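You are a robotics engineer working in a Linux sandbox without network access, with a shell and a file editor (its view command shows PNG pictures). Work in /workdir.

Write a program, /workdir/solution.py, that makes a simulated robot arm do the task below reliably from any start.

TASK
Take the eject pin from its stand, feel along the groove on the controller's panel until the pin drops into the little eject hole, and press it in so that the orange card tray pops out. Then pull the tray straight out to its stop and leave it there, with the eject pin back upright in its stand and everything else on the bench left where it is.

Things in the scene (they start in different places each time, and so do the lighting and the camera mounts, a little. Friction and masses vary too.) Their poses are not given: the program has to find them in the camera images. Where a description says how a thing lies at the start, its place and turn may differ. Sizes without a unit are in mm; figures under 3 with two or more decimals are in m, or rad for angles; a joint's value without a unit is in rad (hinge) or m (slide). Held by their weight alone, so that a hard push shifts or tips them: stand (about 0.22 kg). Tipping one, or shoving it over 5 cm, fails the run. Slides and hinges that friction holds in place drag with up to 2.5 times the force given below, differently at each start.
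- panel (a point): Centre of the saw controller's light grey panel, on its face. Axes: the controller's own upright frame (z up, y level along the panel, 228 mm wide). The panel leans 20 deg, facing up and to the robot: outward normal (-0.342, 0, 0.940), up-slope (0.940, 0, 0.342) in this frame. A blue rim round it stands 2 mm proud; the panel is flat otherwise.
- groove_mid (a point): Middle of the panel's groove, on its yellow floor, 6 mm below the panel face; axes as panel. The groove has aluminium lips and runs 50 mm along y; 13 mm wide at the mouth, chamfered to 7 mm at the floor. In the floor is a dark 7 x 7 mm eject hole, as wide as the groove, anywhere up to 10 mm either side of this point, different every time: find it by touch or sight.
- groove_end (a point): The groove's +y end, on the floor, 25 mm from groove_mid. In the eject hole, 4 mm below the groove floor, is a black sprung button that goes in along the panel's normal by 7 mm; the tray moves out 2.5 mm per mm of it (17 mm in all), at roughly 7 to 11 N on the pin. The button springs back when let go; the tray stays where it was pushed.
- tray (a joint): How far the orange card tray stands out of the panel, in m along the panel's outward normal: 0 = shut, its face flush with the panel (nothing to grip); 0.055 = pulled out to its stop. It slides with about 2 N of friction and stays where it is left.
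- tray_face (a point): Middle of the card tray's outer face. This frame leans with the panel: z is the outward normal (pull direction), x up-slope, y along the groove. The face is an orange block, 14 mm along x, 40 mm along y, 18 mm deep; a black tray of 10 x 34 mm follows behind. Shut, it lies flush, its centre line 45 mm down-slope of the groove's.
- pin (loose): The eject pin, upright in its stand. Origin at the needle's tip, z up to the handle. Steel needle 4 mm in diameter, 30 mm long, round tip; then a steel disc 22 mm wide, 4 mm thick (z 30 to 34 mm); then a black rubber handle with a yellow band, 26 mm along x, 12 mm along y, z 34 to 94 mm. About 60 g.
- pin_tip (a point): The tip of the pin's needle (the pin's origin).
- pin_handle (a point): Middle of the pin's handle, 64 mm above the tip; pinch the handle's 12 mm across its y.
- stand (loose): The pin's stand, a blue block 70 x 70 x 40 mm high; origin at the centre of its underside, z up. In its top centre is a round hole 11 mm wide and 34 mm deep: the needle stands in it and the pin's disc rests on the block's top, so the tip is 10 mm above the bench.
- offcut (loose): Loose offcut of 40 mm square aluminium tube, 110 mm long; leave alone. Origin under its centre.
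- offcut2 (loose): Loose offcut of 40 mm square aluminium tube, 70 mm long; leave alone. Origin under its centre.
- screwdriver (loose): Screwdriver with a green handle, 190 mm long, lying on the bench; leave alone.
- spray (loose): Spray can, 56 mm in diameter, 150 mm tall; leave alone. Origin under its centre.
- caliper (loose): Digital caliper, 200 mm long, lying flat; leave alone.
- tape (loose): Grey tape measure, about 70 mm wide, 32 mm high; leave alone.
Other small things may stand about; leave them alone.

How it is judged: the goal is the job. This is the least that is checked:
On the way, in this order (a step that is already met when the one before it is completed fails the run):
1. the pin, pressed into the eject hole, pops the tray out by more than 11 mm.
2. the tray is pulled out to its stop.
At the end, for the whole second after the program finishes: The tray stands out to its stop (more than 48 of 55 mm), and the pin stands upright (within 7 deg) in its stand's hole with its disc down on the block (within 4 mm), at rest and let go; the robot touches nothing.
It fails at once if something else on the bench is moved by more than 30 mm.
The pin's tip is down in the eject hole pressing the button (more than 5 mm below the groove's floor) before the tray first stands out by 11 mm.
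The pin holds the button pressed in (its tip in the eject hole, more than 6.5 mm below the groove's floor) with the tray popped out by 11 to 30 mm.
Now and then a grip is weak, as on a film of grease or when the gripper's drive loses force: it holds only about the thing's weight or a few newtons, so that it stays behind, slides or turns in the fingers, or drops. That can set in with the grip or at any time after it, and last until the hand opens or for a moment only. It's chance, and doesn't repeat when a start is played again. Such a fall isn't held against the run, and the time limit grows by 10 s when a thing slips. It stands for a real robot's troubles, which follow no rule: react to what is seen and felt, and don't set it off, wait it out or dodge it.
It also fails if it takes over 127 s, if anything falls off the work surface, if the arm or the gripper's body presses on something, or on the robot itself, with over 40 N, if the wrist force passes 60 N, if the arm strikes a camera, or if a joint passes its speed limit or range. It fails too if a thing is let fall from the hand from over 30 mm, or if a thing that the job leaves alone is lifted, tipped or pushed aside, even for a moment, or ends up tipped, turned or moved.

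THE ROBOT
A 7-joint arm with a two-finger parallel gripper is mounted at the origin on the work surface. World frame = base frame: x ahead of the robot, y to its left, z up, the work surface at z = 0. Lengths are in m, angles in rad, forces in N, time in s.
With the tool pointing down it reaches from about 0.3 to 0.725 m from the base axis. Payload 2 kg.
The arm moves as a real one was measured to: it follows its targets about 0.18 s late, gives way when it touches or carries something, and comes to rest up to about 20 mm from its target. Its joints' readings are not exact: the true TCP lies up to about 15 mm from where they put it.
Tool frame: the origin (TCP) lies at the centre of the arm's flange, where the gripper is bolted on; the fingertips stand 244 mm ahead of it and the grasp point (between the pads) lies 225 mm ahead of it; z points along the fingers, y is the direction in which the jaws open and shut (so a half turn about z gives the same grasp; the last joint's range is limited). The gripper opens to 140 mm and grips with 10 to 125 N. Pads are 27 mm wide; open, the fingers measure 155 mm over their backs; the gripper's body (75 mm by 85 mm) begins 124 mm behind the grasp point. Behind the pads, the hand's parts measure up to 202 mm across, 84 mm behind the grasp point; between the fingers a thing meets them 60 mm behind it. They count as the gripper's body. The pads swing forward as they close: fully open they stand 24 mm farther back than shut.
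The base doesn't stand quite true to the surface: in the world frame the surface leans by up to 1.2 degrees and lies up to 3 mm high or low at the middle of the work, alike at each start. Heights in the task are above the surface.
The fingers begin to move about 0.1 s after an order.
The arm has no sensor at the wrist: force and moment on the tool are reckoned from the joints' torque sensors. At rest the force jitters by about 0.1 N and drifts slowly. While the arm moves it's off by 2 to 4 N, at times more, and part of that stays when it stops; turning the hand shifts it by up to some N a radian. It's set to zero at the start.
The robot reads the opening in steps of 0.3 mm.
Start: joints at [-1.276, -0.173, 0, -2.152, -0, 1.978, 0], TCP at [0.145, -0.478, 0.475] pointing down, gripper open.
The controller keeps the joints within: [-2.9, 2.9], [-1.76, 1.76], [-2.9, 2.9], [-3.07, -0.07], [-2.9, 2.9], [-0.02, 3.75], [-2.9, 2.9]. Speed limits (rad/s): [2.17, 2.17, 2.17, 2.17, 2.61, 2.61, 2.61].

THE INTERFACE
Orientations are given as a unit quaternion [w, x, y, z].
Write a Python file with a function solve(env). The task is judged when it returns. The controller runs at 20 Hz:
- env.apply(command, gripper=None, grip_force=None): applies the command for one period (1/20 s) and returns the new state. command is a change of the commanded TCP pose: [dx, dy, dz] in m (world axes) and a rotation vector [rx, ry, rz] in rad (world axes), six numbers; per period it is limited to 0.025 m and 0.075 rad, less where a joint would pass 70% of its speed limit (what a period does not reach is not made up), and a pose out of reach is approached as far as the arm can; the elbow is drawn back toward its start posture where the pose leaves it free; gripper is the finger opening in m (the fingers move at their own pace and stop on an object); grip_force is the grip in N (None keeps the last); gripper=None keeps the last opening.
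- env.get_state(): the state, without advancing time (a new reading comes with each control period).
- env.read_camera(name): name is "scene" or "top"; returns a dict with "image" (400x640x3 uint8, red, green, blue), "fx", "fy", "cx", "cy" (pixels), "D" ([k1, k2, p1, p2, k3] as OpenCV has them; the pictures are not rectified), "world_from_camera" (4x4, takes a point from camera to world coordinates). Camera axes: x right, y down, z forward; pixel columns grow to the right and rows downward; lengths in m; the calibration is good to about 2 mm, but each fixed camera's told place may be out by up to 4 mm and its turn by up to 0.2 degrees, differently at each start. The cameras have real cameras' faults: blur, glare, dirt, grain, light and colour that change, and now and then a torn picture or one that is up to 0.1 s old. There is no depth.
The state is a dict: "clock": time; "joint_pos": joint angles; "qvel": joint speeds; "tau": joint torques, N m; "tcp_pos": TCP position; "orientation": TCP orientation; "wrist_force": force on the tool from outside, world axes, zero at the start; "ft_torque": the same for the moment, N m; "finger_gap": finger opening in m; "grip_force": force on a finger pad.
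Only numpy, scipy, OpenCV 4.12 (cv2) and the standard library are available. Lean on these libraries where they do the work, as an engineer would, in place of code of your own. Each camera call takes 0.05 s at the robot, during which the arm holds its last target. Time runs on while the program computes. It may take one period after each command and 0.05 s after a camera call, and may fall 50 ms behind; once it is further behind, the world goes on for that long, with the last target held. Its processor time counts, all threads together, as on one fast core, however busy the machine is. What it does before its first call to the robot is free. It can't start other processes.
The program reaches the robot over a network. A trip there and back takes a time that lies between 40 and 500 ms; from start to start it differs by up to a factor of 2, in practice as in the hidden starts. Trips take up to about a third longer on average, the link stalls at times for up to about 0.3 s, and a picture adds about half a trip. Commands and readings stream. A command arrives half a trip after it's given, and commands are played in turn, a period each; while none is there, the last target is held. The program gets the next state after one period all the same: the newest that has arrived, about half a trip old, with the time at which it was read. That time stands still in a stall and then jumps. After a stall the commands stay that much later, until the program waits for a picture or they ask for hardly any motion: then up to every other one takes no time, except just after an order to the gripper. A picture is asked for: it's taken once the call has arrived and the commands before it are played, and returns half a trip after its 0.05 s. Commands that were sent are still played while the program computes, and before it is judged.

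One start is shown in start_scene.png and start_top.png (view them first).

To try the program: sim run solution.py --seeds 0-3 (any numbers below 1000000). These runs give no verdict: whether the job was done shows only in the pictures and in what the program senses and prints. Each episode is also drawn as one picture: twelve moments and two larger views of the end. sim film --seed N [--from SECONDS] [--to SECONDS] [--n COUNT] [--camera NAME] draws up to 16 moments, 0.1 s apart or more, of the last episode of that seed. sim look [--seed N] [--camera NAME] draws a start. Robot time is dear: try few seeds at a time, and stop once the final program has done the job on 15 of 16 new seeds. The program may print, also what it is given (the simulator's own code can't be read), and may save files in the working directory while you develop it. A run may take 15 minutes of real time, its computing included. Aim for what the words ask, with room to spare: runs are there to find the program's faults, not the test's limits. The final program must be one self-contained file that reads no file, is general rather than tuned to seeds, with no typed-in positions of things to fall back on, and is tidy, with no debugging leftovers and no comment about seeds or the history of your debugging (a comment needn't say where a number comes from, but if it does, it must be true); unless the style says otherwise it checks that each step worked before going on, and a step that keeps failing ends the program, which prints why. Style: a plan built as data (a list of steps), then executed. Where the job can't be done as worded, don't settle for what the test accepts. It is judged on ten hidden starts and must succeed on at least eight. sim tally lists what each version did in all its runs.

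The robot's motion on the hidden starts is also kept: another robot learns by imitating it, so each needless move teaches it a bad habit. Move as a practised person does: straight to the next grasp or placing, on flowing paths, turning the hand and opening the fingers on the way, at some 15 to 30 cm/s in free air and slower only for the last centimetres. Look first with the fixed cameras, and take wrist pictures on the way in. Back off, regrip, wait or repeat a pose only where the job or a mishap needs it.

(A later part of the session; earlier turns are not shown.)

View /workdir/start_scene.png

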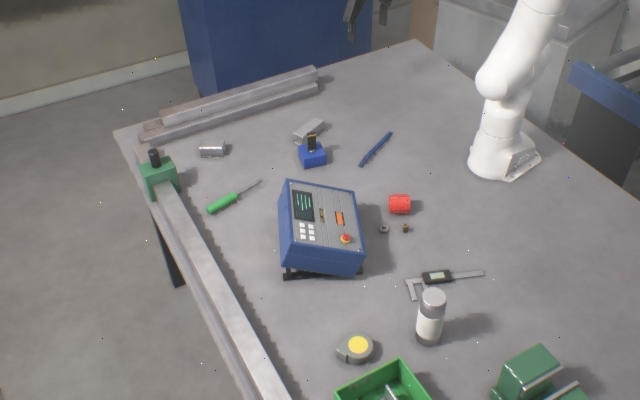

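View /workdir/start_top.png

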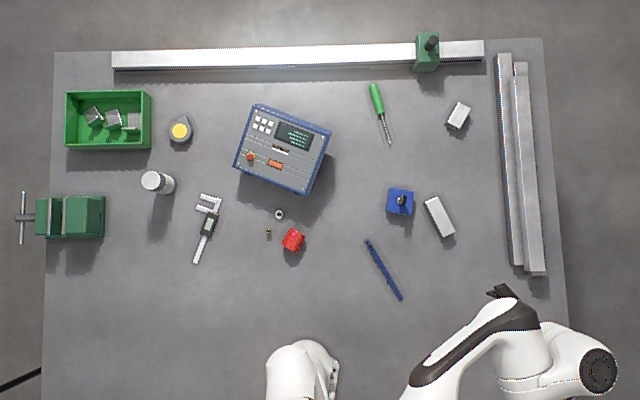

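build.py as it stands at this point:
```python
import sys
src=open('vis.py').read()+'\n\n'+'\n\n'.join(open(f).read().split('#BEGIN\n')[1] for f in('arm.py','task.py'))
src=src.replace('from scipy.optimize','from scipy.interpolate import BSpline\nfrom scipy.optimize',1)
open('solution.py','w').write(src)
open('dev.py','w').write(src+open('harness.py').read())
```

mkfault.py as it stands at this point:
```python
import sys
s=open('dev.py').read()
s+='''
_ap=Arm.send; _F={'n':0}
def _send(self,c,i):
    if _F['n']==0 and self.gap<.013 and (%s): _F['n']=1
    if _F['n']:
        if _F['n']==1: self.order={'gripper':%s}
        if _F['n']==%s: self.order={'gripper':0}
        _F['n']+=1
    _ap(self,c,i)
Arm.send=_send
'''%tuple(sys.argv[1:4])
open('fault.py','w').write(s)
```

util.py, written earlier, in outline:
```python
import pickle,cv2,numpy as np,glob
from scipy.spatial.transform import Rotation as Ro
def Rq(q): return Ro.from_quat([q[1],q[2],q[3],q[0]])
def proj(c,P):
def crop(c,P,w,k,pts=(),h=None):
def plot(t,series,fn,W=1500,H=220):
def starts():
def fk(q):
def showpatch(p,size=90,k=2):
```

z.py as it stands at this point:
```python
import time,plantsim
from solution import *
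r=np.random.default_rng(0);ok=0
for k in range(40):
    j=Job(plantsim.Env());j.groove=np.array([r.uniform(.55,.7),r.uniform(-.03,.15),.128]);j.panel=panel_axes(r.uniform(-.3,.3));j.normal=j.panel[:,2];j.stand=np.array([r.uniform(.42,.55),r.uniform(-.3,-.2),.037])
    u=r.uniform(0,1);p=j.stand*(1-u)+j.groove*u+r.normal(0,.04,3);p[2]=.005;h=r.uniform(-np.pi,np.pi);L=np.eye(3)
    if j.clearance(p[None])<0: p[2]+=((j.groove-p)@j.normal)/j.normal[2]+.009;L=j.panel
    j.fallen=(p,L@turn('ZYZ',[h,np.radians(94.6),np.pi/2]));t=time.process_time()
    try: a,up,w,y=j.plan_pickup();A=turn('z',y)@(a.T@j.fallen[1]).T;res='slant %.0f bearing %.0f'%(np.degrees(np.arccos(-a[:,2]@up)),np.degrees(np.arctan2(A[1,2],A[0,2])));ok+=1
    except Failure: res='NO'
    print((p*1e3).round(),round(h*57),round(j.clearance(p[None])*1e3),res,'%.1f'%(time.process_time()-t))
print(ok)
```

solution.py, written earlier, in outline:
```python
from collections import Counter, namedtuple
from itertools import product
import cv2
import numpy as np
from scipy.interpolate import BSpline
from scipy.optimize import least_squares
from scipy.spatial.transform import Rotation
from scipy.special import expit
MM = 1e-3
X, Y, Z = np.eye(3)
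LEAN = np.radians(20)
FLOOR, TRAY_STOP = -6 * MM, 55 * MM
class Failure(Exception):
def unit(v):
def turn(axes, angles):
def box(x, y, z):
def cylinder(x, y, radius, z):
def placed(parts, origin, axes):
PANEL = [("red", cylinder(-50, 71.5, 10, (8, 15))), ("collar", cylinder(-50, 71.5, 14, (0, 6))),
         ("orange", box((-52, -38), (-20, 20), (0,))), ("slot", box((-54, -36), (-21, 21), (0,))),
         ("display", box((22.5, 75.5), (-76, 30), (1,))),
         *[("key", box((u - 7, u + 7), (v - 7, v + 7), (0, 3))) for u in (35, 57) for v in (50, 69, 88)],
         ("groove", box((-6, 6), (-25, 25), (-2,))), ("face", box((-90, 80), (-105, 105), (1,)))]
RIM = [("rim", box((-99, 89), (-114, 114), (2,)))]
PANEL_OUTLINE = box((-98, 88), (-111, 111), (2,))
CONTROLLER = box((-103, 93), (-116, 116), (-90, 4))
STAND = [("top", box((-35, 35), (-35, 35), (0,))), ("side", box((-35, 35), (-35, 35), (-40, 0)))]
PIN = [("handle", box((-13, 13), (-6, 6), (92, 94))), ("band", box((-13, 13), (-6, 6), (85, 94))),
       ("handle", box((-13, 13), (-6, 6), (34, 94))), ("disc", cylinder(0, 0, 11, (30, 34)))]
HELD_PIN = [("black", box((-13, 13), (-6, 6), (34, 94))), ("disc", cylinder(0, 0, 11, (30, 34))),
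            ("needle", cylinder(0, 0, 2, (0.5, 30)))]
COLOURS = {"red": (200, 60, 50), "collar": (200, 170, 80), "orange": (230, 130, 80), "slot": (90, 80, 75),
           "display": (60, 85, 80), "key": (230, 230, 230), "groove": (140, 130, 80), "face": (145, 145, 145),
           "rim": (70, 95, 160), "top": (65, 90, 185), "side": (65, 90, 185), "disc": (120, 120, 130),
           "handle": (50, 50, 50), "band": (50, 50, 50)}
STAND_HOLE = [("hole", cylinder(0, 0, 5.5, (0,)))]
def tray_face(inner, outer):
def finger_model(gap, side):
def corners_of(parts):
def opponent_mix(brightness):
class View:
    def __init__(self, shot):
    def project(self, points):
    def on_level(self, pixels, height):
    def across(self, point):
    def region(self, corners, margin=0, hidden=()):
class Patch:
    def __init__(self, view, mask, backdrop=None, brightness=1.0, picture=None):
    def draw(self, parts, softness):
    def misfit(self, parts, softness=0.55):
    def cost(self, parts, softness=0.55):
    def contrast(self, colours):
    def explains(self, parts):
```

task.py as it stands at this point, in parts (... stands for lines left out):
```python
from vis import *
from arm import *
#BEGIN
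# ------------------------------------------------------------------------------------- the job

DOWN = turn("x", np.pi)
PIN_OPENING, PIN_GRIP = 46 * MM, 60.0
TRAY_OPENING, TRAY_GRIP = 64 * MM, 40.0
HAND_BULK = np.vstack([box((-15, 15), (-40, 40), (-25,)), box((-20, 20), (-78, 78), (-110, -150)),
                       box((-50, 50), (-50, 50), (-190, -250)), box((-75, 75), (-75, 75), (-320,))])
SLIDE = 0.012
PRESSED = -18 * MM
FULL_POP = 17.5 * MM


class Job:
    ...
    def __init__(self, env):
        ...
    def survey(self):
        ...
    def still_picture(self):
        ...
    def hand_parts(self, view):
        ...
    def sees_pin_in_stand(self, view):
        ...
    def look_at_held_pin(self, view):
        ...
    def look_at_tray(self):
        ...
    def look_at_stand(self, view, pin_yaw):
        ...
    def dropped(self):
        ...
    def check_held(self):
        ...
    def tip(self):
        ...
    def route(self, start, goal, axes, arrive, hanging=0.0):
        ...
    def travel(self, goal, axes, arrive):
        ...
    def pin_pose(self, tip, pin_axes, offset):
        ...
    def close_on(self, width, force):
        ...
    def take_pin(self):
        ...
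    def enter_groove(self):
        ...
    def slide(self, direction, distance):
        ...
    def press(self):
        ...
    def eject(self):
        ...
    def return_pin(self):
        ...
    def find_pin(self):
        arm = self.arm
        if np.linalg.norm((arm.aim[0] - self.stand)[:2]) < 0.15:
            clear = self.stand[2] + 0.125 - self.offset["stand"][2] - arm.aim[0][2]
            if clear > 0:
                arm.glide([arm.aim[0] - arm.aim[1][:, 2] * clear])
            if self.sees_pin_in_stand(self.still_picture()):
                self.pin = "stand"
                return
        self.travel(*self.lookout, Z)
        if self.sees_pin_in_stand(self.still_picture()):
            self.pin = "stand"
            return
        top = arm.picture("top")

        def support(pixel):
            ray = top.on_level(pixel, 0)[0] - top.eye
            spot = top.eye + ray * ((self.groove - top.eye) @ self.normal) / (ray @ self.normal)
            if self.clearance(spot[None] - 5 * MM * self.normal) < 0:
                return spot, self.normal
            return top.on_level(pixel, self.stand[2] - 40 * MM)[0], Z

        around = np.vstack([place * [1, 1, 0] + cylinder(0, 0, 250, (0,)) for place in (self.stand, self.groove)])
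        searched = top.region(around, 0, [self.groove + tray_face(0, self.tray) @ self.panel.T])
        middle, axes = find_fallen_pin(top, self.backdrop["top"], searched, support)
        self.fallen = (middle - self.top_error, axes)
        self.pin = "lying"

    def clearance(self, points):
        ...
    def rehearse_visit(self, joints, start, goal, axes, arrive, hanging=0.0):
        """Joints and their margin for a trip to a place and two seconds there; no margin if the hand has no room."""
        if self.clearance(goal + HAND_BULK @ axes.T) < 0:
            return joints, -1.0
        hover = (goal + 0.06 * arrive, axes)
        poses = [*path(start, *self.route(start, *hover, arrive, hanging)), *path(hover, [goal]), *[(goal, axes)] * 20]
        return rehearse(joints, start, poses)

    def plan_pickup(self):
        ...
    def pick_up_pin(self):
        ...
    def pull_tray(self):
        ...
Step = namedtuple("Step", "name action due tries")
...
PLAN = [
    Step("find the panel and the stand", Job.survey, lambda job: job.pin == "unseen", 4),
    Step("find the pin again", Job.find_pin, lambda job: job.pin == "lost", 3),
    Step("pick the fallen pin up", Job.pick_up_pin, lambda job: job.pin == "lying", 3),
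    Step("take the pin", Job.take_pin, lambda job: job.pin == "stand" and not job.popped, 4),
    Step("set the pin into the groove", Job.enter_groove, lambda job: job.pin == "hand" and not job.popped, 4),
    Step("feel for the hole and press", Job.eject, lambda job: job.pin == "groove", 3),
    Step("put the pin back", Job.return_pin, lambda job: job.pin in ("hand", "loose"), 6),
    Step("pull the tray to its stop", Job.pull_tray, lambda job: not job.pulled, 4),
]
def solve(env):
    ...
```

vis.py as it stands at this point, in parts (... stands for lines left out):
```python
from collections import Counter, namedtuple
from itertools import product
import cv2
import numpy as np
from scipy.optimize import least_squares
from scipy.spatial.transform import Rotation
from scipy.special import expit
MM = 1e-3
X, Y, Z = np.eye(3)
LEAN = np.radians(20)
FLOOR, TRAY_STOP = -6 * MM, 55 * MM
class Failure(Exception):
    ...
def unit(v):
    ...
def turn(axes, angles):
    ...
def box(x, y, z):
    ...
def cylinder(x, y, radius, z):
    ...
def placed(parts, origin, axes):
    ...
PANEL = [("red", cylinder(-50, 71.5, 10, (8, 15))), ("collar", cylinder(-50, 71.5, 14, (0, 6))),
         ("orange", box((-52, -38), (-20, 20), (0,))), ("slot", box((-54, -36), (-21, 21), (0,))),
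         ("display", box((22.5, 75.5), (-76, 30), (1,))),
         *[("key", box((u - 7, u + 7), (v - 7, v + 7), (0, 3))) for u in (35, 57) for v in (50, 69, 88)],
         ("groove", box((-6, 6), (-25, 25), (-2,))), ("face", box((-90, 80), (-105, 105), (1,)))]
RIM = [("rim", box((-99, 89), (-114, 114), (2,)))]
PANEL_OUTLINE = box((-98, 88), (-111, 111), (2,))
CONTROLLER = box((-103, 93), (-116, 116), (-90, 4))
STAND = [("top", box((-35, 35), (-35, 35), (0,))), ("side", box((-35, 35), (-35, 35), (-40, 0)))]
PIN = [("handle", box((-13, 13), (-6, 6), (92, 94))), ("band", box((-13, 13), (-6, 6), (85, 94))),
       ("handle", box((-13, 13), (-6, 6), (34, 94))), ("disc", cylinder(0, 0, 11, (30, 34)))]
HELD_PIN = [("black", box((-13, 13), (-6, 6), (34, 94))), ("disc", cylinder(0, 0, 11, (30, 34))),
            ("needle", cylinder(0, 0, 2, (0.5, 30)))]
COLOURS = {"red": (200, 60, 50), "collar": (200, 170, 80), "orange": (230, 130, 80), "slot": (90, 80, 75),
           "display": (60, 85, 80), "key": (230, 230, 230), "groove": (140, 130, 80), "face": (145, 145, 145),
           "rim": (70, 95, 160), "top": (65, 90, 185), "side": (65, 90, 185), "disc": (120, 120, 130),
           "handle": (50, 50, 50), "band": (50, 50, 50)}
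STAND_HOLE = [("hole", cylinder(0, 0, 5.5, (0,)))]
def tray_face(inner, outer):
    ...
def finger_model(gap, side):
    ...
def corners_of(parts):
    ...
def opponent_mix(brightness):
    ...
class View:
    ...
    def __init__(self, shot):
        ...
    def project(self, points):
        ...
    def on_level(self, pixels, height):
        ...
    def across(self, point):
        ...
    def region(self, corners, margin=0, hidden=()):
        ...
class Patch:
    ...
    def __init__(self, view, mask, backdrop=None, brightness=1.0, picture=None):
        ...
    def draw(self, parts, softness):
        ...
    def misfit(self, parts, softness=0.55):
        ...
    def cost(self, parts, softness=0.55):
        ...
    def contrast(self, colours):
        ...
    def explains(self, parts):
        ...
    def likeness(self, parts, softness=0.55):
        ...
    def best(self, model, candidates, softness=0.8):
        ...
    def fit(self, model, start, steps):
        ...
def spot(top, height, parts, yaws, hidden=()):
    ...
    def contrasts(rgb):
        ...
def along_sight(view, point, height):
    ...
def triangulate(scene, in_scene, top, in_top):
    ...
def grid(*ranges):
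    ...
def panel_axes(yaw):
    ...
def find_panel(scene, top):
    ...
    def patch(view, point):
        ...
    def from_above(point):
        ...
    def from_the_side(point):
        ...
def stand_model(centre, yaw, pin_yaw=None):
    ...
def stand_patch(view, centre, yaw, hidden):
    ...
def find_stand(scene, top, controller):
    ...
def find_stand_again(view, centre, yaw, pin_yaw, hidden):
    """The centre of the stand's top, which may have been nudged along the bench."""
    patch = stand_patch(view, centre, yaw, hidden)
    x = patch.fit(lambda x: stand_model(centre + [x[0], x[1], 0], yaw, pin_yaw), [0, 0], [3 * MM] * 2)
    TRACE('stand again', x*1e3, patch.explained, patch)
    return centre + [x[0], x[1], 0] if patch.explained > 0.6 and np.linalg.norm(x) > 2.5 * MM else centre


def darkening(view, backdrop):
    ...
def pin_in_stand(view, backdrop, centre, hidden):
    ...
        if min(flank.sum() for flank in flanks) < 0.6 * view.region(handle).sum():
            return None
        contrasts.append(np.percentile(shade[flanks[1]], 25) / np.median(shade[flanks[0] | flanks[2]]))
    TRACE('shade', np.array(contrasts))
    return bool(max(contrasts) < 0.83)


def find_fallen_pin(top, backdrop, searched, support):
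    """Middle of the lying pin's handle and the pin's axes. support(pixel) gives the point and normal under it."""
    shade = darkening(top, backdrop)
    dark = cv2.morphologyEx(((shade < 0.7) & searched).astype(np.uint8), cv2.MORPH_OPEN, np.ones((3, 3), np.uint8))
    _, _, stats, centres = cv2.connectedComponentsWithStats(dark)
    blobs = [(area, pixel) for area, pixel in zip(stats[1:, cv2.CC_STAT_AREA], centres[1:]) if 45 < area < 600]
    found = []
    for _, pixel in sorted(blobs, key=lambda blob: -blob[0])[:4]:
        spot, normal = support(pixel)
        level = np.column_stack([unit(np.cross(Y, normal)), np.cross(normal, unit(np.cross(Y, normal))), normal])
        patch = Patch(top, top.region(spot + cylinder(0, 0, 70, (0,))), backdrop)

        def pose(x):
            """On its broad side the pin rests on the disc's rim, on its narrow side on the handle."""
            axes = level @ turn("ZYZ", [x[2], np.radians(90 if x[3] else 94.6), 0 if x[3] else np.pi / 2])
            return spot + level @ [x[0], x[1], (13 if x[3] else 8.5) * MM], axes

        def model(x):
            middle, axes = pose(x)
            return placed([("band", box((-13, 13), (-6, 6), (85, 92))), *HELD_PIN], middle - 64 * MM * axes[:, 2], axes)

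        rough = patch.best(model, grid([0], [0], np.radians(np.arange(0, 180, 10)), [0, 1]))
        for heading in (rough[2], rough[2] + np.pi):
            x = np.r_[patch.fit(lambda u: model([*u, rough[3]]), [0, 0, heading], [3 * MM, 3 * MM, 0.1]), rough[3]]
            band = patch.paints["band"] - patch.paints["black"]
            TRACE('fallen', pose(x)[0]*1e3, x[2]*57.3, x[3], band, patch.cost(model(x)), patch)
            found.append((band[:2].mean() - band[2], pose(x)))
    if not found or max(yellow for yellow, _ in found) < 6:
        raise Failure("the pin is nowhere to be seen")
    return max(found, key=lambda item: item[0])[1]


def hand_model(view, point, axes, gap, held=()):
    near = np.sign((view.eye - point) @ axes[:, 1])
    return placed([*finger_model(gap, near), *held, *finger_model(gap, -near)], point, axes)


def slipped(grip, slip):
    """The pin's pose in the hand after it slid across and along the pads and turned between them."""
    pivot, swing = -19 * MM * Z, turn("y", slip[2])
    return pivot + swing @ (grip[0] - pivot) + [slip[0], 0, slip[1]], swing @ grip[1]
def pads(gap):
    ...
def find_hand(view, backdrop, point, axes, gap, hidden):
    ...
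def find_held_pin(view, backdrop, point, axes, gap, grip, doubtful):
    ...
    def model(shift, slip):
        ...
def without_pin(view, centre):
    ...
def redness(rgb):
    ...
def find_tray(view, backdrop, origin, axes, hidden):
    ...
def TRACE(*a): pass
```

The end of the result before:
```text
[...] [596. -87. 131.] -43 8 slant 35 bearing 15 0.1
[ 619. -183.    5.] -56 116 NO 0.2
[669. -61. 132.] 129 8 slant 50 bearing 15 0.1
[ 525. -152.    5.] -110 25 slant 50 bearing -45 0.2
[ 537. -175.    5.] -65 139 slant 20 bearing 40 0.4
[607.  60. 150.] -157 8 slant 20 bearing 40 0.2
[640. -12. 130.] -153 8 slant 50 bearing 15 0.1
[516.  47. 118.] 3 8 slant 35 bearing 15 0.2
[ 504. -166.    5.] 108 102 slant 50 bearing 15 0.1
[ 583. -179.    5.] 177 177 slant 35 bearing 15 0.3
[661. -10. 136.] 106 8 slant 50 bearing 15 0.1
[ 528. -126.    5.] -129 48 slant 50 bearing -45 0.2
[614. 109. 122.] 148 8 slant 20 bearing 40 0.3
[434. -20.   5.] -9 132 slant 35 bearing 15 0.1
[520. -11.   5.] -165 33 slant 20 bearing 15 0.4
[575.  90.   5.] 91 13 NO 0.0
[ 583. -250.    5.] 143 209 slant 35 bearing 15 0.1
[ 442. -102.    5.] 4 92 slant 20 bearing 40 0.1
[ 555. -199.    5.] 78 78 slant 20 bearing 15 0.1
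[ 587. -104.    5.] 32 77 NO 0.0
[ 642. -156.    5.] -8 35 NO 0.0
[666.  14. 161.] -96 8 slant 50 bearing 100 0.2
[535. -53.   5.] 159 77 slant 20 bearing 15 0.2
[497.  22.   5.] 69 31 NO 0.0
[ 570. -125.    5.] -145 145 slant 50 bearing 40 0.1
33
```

```bash
cd /workdir; python3 - <<'E'
s=open('task.py').read()
s=s.replace('''        if self.clearance(goal + HAND_BULK @ axes.T) < 0:
''','''        hand = goal + HAND_BULK @ axes.T
        on_stand = (np.linalg.norm((hand - self.stand)[:, :2], axis=1) < 45 * MM) & (hand[:, 2] < self.stand[2])
        if self.clearance(hand) < 0 or on_stand.any():
''').replace("box((-15, 15), (-40, 40), (-25,))","box((-13, 13), (-35, 35), (-5, -40))")
open('task.py','w').write(s)
E
python3 build.py; F='grep -v -e spot -e " panel " -e "0.0 stand" -e printed -e " run$"'
python3 mkfault.py "self.aim[0][1]>-.16" .03 6; sim run fault.py --seeds 12 | eval $F
python3 mkfault.py "self.aim[0][1]>.0 and self.aim[0][2]<.215" .03 6; sim run fault.py --seeds 13 | eval $F
python3 mkfault.py "self.aim[0][2]>.06" .03 16; sim run fault.py --seeds 14 | eval $F
```

```text
seed 12: ran (76.46 s, 1.24 s of it while the program computed)
  peaks (forces smoothed over 0.04 s; joint_speed as a share of its limit): {'wrist_N': 16.32, 'joint_speed': 0.57}
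    4.8 hand [0.96 4.51] 0.88
    8.4 touch [ 0.97 -0.49 -4.1 ]
    9.8 closed 10.88 58.22
    9.8 grip [ 0.35 -0.02 40.68] [2.29 7.14 0.57]
    set the pin into the groove: the pin slipped out of the fingers
    17.0 shade [0.88 1.  ]
    17.0 fallen [559.78 -51.6    6.67] 113.85 0.0 [-37.25 -42.01 -46.82] 10.19
    17.0 fallen [560.38 -52.93   6.67] 295.34 0.0 [96.17 96.52 87.75] 9.78
    25.5 pickup [ 0.99 -1.35 -2.72]
    26.4 closed 22.6 57.43
    33.2 held [-7.2   1.49] [-5.77 -6.05  2.38  9.53] [ 4.11 -0.   10.2 ] 3.36 0.89
    33.2 stand again [ 1.2  -1.27] 0.69
    36.9 seat [1.81 0.08 6.05]
    42.9 shade [0.36 0.34]
    42.9 stand again [ 7.47 -1.79] 0.68
    42.9 hand [-1.48  0.65] 0.95
    46.6 touch [-0.19 -0.12 -0.7 ]
    48.7 closed 18.97 58.29
    take the pin: the fingers did not close flat on the pin's handle
    50.3 shade [0.35 0.34]
    51.9 shade [0.36 0.35]
    51.9 stand again [ 2.37 -1.56] 0.71
    51.9 hand [0.25 0.97] 0.94
    55.2 touch [ 0.18  0.82 -0.34]
    57.2 closed 18.97 58.08
    take the pin: the fingers did not close flat on the pin's handle
    58.9 shade [0.37 0.35]
    60.2 shade [0.36 0.36]
    60.2 stand again [ 1.09 -1.02] 0.67
    60.2 hand [-0.12 -0.3 ] 0.94
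    63.7 touch [0.17 0.06 0.24]
    65.7 closed 18.97 58.07
    take the pin: the fingers did not close flat on the pin's handle
    67.4 shade [0.36 0.35]
    68.8 shade [0.36 0.35]
    68.8 stand again [ 1.29 -1.01] 0.67
    68.8 hand [-0.02 -0.19] 0.95
    72.3 touch [-0.27  0.27  0.13]
    74.4 closed 18.97 58.09
    take the pin: the fingers did not close flat on the pin's handle
    Stopped: 'take the pin' failed 4 times.
    /workdir/data/r88732.pkl
seed 12 drawn, picture: /workdir/pics/film_34_12.png
seed 13: ran (25.21 s, 0.53 s of it while the program computed)
  peaks (forces smoothed over 0.04 s; joint_speed as a share of its limit): {'wrist_N': 11.6, 'joint_speed': 0.53}
    5.0 hand [3.17 2.87] 0.95
    8.6 touch [ 0.39 -0.47 -5.9 ]
    10.0 closed 10.88 58.25
    10.0 grip [-0.12  0.25 39.61] [0.94 8.99 3.52]
    set the pin into the groove: the pin slipped out of the fingers
    18.1 shade [0.87 0.99]
    find the pin again: the pin is nowhere to be seen
    20.2 shade [0.88 0.99]
    find the pin again: the pin is nowhere to be seen
    22.3 shade [0.88 0.99]
    find the pin again: the pin is nowhere to be seen
    Stopped: 'find the pin again' failed 3 times.
    /workdir/data/r54985.pkl
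seed 13 drawn, picture: /workdir/pics/film_35_13.png
seed 14: ran (49.33 s, 0.89 s of it while the program computed)
  peaks (forces smoothed over 0.04 s; joint_speed as a share of its limit): {'wrist_N': 24.71, 'joint_speed': 0.35}
    4.5 hand [0.1  8.75] 0.85
    7.9 touch [ 0.73 -0.24 -1.39]
    9.2 closed 10.88 58.2
    9.2 grip [-0.63 -0.36 40.01] [ 2.93  6.34 -5.52]
    set the pin into the groove: the pin slipped out of the fingers
    16.1 shade [0.2  0.26]
    19.8 shade [0.17 0.21]
    19.8 stand again [ 0.86 -0.23] 0.85
    19.8 hand [ 0.17 -0.02] 0.9
    23.4 touch [ 0.78 -0.59  0.12]
    24.7 closed 10.88 58.23
    24.7 grip [-0.2  -0.57 40.82] [ 2.72  6.28 -5.62]
    27.4 held [ 3.89 -0.52] [ 4.08  3.46 -2.03 -2.74] [ 0.59  0.   -2.1 ] 0.42 0.94
    30.4 land [-3.06 -8.5  -9.31]
    32.5 drop [ -3.03   0.   -13.26] -9.49
    33.3 tray 18.0 84.03
    33.3 press [ -3.62  -0.36 -21.73] [-4.23  0.15 23.24]
    36.9 held [0.04 0.74] [0.28 0.94 0.6  1.59] [2.6  0.   0.58] 1.82 0.96
    36.9 stand again [ 3.47 -1.49] 0.75
    40.2 seat [ 0.52 -1.17 -0.6 ]
    43.7 closed 37.67 42.88
    43.7 tray grip [-0.62 -0.34 -2.14]
    46.0 pulled [-0.82 -1.15 35.56] 37.67 [  6.17  -0.82 -15.07] True
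    46.9 tray 54.0 72.62
    Done: the tray stands at its stop and the pin is back in its stand.
    /workdir/data/r69040.pkl
seed 14 drawn, picture: /workdir/pics/film_36_14.png
```

```bash
cd /workdir; cp data/r88732.pkl data/f12b.pkl; cp data/r54985.pkl data/f13.pkl; cp data/r69040.pkl data/f14.pkl; python3 - <<'E'
from util import *
pics=pickle.load(open('data/f12b.pkl','rb'))[1];p13=pickle.load(open('data/f13.pkl','rb'))[1];p14=pickle.load(open('data/f14.pkl','rb'))[1]
a=np.hstack([crop(pics[k][1],[.526,-.183,.09],90,4) for k in(2,5,6,8,10)])
b=np.hstack([crop(p13[k][1],[.63,.07,.1],180,2) for k in(0,3,4)]+[crop(p14[k][1],[.5,-.206,.09],90,4) for k in(2,7)])
cv2.imwrite('b.png',np.vstack([a,b]))
E
```

View /workdir/b.png

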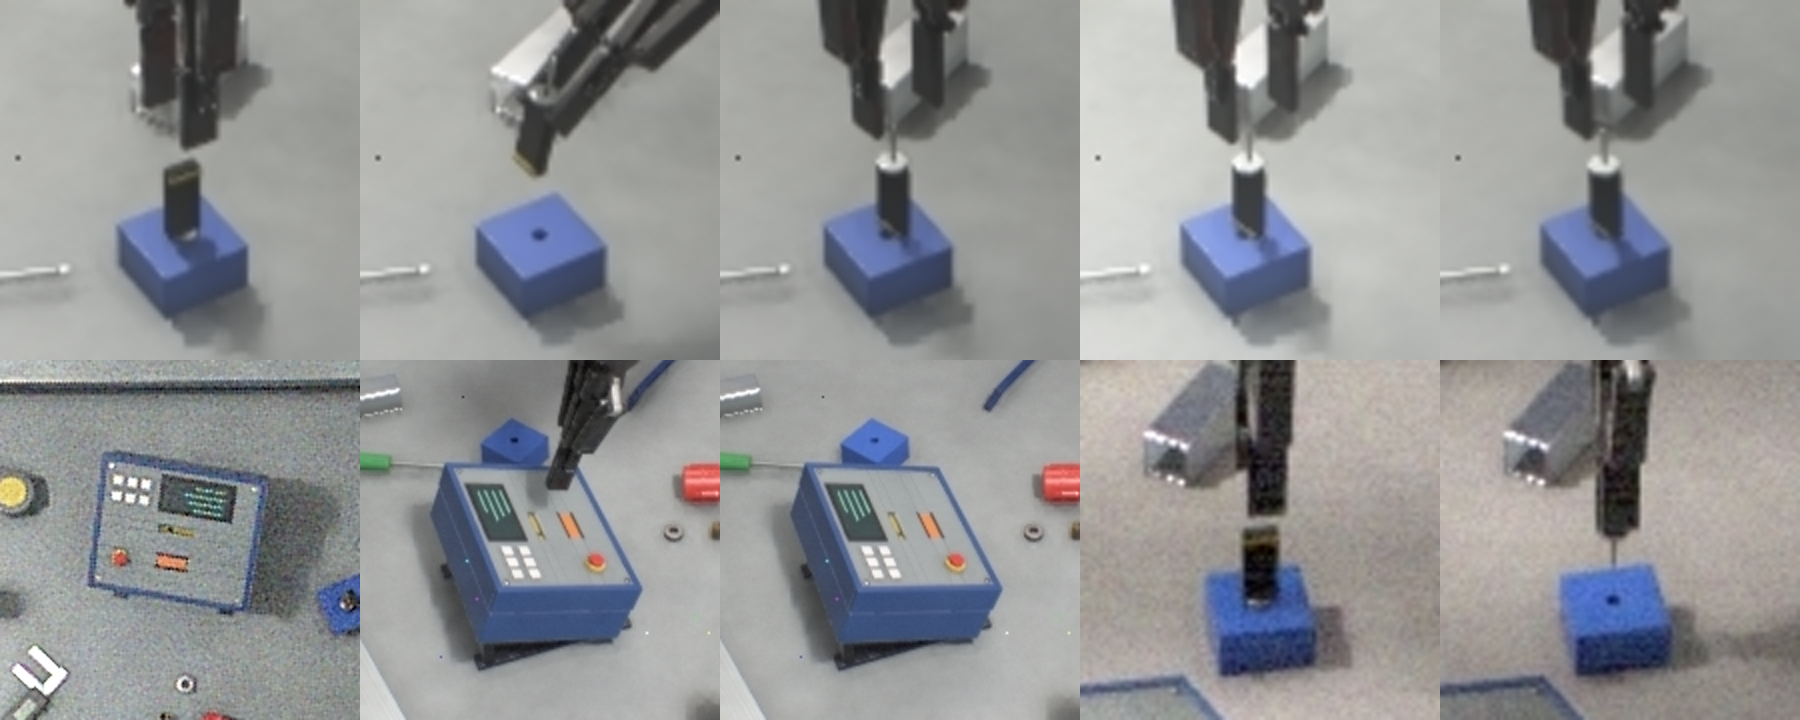

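```bash
cd /workdir; python3 - <<'E'
from util import *
A=[]
for f,p,ks in(('f12',[.5,-.07,.01],(3,4)),('f12b',[.56,-.052,.01],(3,4)),('f12',[.45,-.215,.01],(13,14))):
    pics=pickle.load(open('data/%s.pkl'%f,'rb'))[1];A.append(np.vstack([crop(pics[k][1],p,60,7) for k in ks]))
p13=pickle.load(open('data/f13.pkl','rb'))[1]
A.append(cv2.resize(np.vstack([p13[k][1]['image'][:,:,::-1] for k in(4,5)]),(672,840)))
cv2.imwrite('b.png',np.hstack(A))
E
sim film --seed 13 --from 12.3 --to 14.6 --n 12
```

View /workdir/b.png

```text
picture: /workdir/pics/part_1_13.png
```

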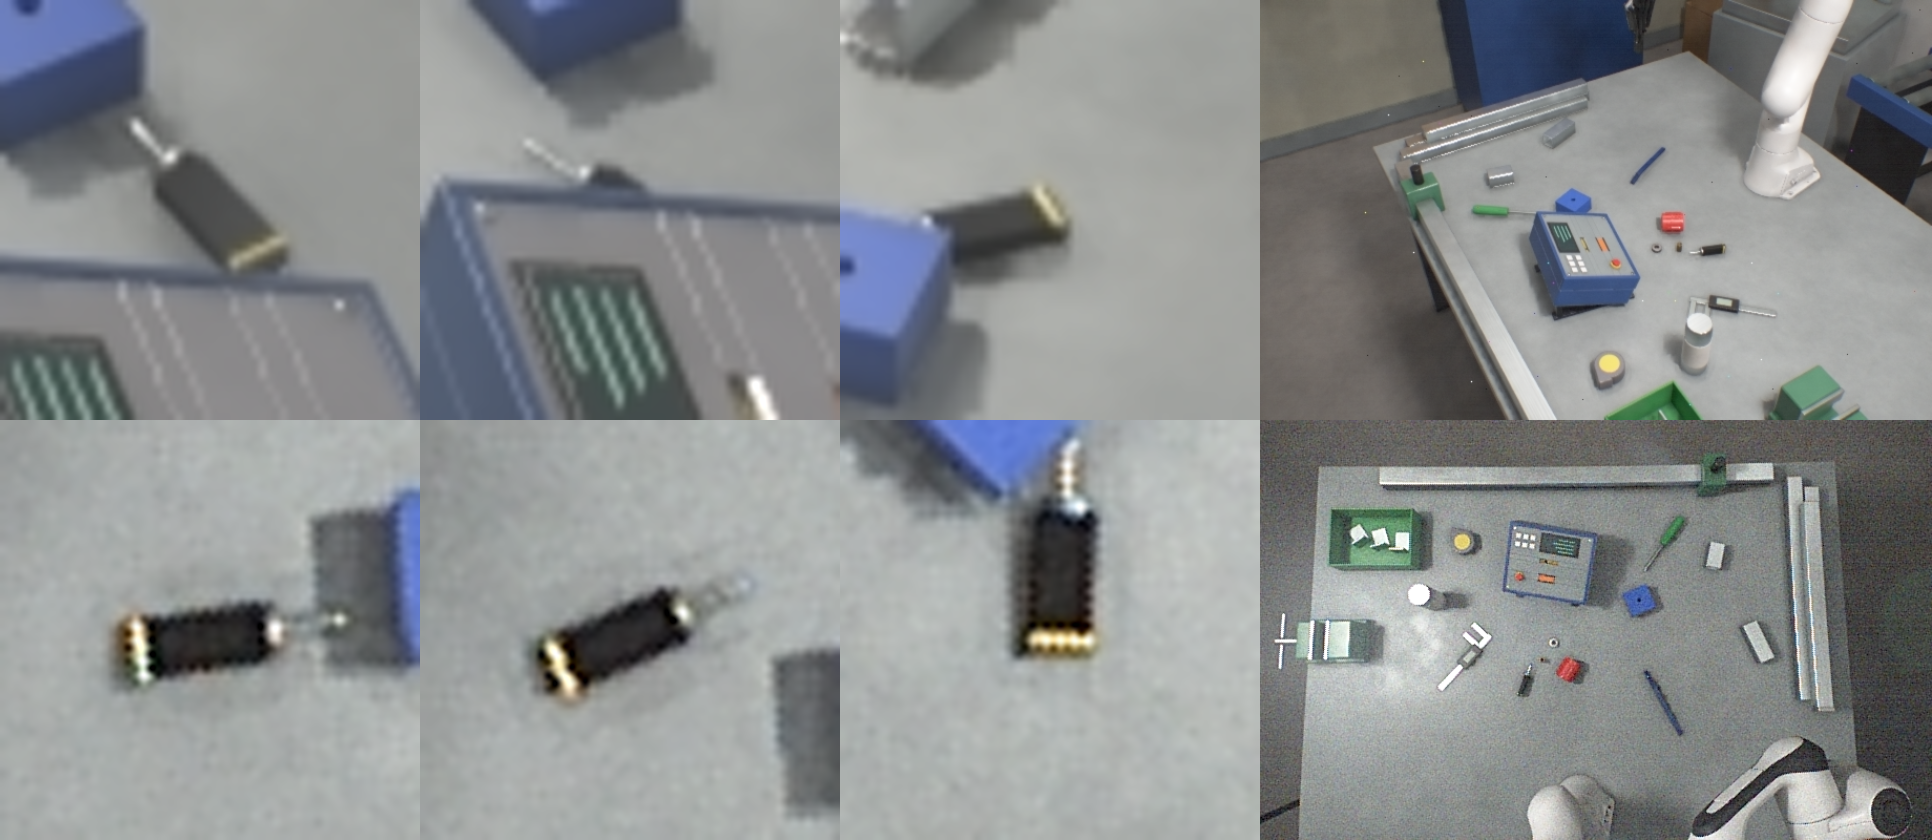

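```bash
cd /workdir; python3 - <<'E'
s=open('vis.py').read()
a=s.index("def find_fallen_pin");b=s.index("def hand_model")
s=s[:a]+'''def find_fallen_pin(top, backdrop, searched, support):
    """Middle of the lying pin's handle and the pin's axes. support(pixel) gives the point and axes under it."""
    dark = ((darkening(top, backdrop) < 0.7) & searched).astype(np.uint8)
    _, _, stats, centres = cv2.connectedComponentsWithStats(cv2.morphologyEx(dark, cv2.MORPH_OPEN, np.ones((3, 3))))
    blobs = [(area, pixel) for area, pixel in zip(stats[1:, cv2.CC_STAT_AREA], centres[1:]) if 45 < area < 600]
    if not blobs:
        raise Failure("the pin is nowhere to be seen")
    place, level = support(max(blobs, key=lambda blob: blob[0])[1])
    patch = Patch(top, top.region(place + cylinder(0, 0, 70, (0,))), backdrop)
    yellow = (top.rgb - backdrop) @ [0.5, 0.5, -1]

    def pose(x):
        """On its broad side the pin rests on the disc's rim, on edge it rests on the handle."""
        along, across, heading, on_edge = x
        axes = level @ turn("ZYZ", [heading, np.radians(90 if on_edge else 94.6), 0 if on_edge else np.pi / 2])
        return place + level @ turn("z", heading) @ [along, across, (13 if on_edge else 8.5) * MM], axes

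    def model(x):
        middle, axes = pose(x)
        return placed([("band", box((-13, 13), (-6, 6), (86, 90))), *HELD_PIN], middle - 64 * MM * axes[:, 2], axes)

    def band_yellow(x):
        middle, axes = pose(x)
        return yellow[top.region(middle + box((-13, 13), (-6, 6), (18, 30)) @ axes.T)].mean()

    heading, on_edge = patch.best(model, grid([4 * MM], [0], np.radians(np.arange(0, 360, 12)), [0, 1]))[2:]
    TRACE('ends', [band_yellow([4 * MM, 0, heading + half, on_edge]) for half in (0, np.pi)])
    heading = max(heading, heading + np.pi, key=lambda heading: band_yellow([4 * MM, 0, heading, on_edge]))
    x = patch.fit(lambda x: model([*x, on_edge]), [4 * MM, 0, heading], [3 * MM, 3 * MM, 0.1])
    TRACE('fallen', pose([*x, on_edge])[0]*1e3, x*[1e3,1e3,57.3], on_edge, patch.explained, patch)
    if patch.explained < 0.6:
        raise Failure("what lies on the bench does not look like the pin")
    return pose([*x, on_edge])


'''+s[b:]
s=s.replace("np.linalg.norm(x) > 2.5 * MM","np.linalg.norm(x) > 4 * MM")
open('vis.py','w').write(s)
s=open('task.py').read()
s=s.replace("return spot, self.normal","return spot, self.panel").replace("40 * MM)[0], Z","40 * MM)[0], np.eye(3)")
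s=s.replace("[place * [1, 1, 0] + cylinder(0, 0, 250, (0,)) for place in (self.stand, self.groove)]","[self.stand + cylinder(0, 0, 250, (0,)), self.groove * [1, 1, 0] + cylinder(0, 0, 420, (0,))]")
open('task.py','w').write(s)
E
python3 build.py; cat > z.py <<'E'
from util import showpatch,pickle
import solution,plantsim
from solution import *
np.set_printoptions(precision=1,suppress=True,linewidth=170)
A=[]
def T(*a):
    if a[0] in('ends','fallen'): print(*[x for x in a if not isinstance(x,Patch)])
    if a[0]=='fallen':A.append(showpatch(a[-1],60,5))
solution.TRACE=T
for f,ks in(('f12',(3,4)),('f12b',(3,4)),('f12',(13,14)),('f13',(4,5))):
    pics=pickle.load(open('data/%s.pkl'%f,'rb'))[1];j=Job(plantsim.Env());q=[pics[k][1] for k in(0,1,*ks)]
    j.arm.picture=lambda n:View(q.pop(0));j.arm.glide=lambda *a,**k:0;j.survey();j.find_pin()
    try:print(j.plan_pickup()[2:])
    except Failure as e:print(e)
cv2.imwrite('a.png',np.hstack(A))
E
OMP_NUM_THREADS=1 python3 z.py
```

View /workdir/a.png

```text
ends [np.float64(17.338661257425944), np.float64(3.053657606536267)]
fallen [496.2 -62.8   6.7] [ 6.3  0.9 98.1] 0.0 0.9430841437064454
(0.026000000000000002, np.float64(1.832595714594046))
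ends [np.float64(3.0005312774140958), np.float64(26.54460129647885)]
fallen [555.9 -42.9   6.7] [  7.3   1.3 472.8] 0.0 0.9351570773667222
(0.026000000000000002, np.float64(1.832595714594046))
ends [np.float64(31.464971951075963), np.float64(50.3130323510421)]
fallen [ 482.3 -218.6    6.7] [  6.   -1.  356.4] 0.0 0.8636994736106035
the pin lies where the hand cannot take it
ends [np.float64(0.5966008744149838), np.float64(1.2716764970259233)]
fallen [311.6 148.    9.8] [  1.1   0.9 526.2] 0.0 0.8618296637403446
the pin lies where the hand cannot take it
```

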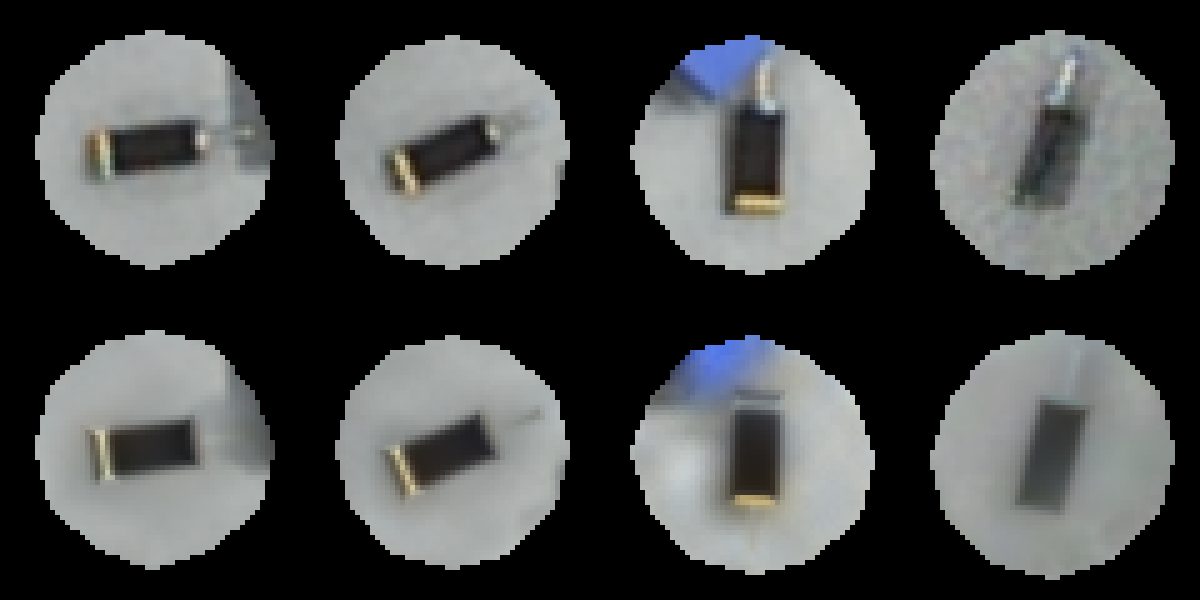

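```bash
cd /workdir; python3 - <<'E'
s=open('vis.py').read()
s=s.replace("def find_fallen_pin(top, backdrop","def find_fallen_pin(scene, top, backdrop").replace("    yellow = (top.rgb - backdrop) @ [0.5, 0.5, -1]\n","")
s=s.replace('''        return yellow[top.region(middle + box((-13, 13), (-6, 6), (18, 30)) @ axes.T)].mean()
''','''        end = middle + box((-13, 13), (-6, 6), (18, 30)) @ axes.T
        yellows = [view.rgb[view.region(end, 1)] @ [0.5, 0.5, -1] for view in (scene, top)]
        return sum(max(np.percentile(yellow, 88), 0) for yellow in yellows if len(yellow))
''')
open('vis.py','w').write(s)
s=open('task.py').read()
s=s.replace('''        if self.sees_pin_in_stand(self.still_picture()):
            self.pin = "stand"
            return
        top =''','''        scene = self.still_picture()
        if self.sees_pin_in_stand(scene):
            self.pin = "stand"
            return
        top =''').replace("find_fallen_pin(top,","find_fallen_pin(scene, top,")
open('task.py','w').write(s)
E
python3 build.py; OMP_NUM_THREADS=1 python3 z.py;  F='grep -v -e spot -e " panel " -e "0.0 stand" -e printed -e " run$"'
python3 mkfault.py "self.aim[0][1]>-.16" .03 6; sim run fault.py --seeds 12 | eval $F
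python3 mkfault.py "0 or False" .05 5; python3 - <<'E'
s=open('/workdir/fault.py').read()
s=s.replace("self.gap<.013 and (0 or False)",".035<self.gap<.039 and self.state['grip_force']>30 and self.aim[0][2]-self.point[2]>.02")
open('/workdir/fault.py','w').write(s)
E
sim run fault.py --seeds 10 | eval $F | tail -12
```

```text
ends [np.float64(49.68641311645507), np.float64(8.26494384765625)]
fallen [496.2 -62.8   6.7] [ 6.3  0.9 98.1] 0.0 0.9430841437064454
(0.026000000000000002, np.float64(1.832595714594046))
ends [np.float64(7.466294860839843), np.float64(34.59083892822266)]
fallen [555.9 -42.9   6.7] [  7.3   1.3 472.8] 0.0 0.9351570773667222
(0.026000000000000002, np.float64(1.832595714594046))
ends [np.float64(77.81088439941408), np.float64(0.20426025390625774)]
fallen [ 472.  -217.5    6.7] [  4.4   0.8 173.6] 0.0 0.8898514263262256
the pin lies where the hand cannot take it
ends [np.float64(12.314942779541013), np.float64(24.753255157470704)]
fallen [311.6 148.    9.8] [  1.1   0.9 526.2] 0.0 0.8618296637403446
the pin lies where the hand cannot take it
seed 12: ran (79.97 s, 1.51 s of it while the program computed)
  peaks (forces smoothed over 0.04 s; joint_speed as a share of its limit): {'wrist_N': 24.06, 'joint_speed': 0.57}
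    4.8 hand [0.92 4.32] 0.89
    8.4 touch [ 0.97 -0.47 -3.94]
    9.7 closed 10.88 58.21
    9.7 grip [ 0.31  0.14 40.83] [2.19 6.85 0.56]
    set the pin into the groove: the pin slipped out of the fingers
    16.9 shade [0.88 1.  ]
    16.9 ends [np.float64(38.84529663085937), np.float64(2.0992697143554686)]
    16.9 fallen [541.18 -51.81   6.67] [ 4.7   0.06 57.08] 0.0 0.92
    25.4 pickup [ 0.28 -0.72 -1.51]
    26.3 closed 21.76 58.68
    32.2 held [0.45 2.47] [3.12 2.24 4.84 0.35] [2.48 0.   4.46] 5.55 0.91
    32.2 stand again [1.26 0.28] 0.7
    34.8 seat [ 4.3   0.69 30.16]
    put the pin back: the needle missed the stand's hole
    35.6 held [-0.14 -4.21] [-5.08 -0.58 -7.14 -0.63] [-1.07  0.   -6.45] 6.31 0.91
    35.6 stand again [12.11  2.1 ] 0.72
    38.8 seat [-0.21  1.78  5.74]
    45.5 shade [0.37 0.36]
    45.5 stand again [ 2.18 -2.08] 0.82
    45.5 hand [-1.98  0.82] 0.94
    49.1 touch [0.68 1.95 0.16]
    50.5 closed 10.88 58.21
    50.5 grip [ 0.07  1.17 40.18] [ 4.06  6.16 -0.38]
    54.5 held [2.86 0.82] [ 3.92  7.26 -0.84  0.89] [ 8.19  0.   -0.85] 5.09 0.97
    57.5 land [-0.76  4.54 -6.47]
    59.7 drop [  0.37  -7.96 -10.79] -6.77
    60.5 tray 18.0 91.81
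    60.5 press [ -0.    -7.32 -19.01] [-2.89 -2.42 23.39]
    65.6 held [-0.25  1.07] [-0.09  1.48  1.82 -0.82] [0.63 0.   1.93] 0.18 0.94
    65.6 stand again [ 5.73 -2.23] 0.74
    68.8 seat [ 0.86 -0.57 -0.24]
    74.0 closed 37.67 42.49
    74.0 tray grip [-1.43  0.93  0.84]
    76.2 pulled [-1.1   0.26 38.64] 37.39 [  2.13   1.29 -13.79] True
    77.5 tray 54.0 88.38
    77.5 shade [0.37 0.37]
    Done: the tray stands at its stop and the pin is back in its stand.
    /workdir/data/r88732.pkl
seed 12 drawn, picture: /workdir/pics/film_37_12.png
    25.0 closed 37.39 43.79
    25.0 tray grip [-1.21  2.93 -1.61]
    27.3 pulled [ 4.06  1.84 54.45] 0.0 [ 0.37 -1.31 -0.38] False
    27.9 tray 45.0 84.53
    pull the tray to its stop: the tray stands out by only 45 mm
    30.4 closed 37.67 43.49
    30.4 tray grip [-2.21  2.08 -4.84]
    32.0 pulled [-2.18  2.14  5.56] 37.67 [  4.5    0.14 -16.99] True
    33.1 tray 55.0 85.03
    Done: the tray stands at its stop and the pin is back in its stand.
    /workdir/data/r88358.pkl
seed 10 drawn, picture: /workdir/pics/film_38_10.png
```

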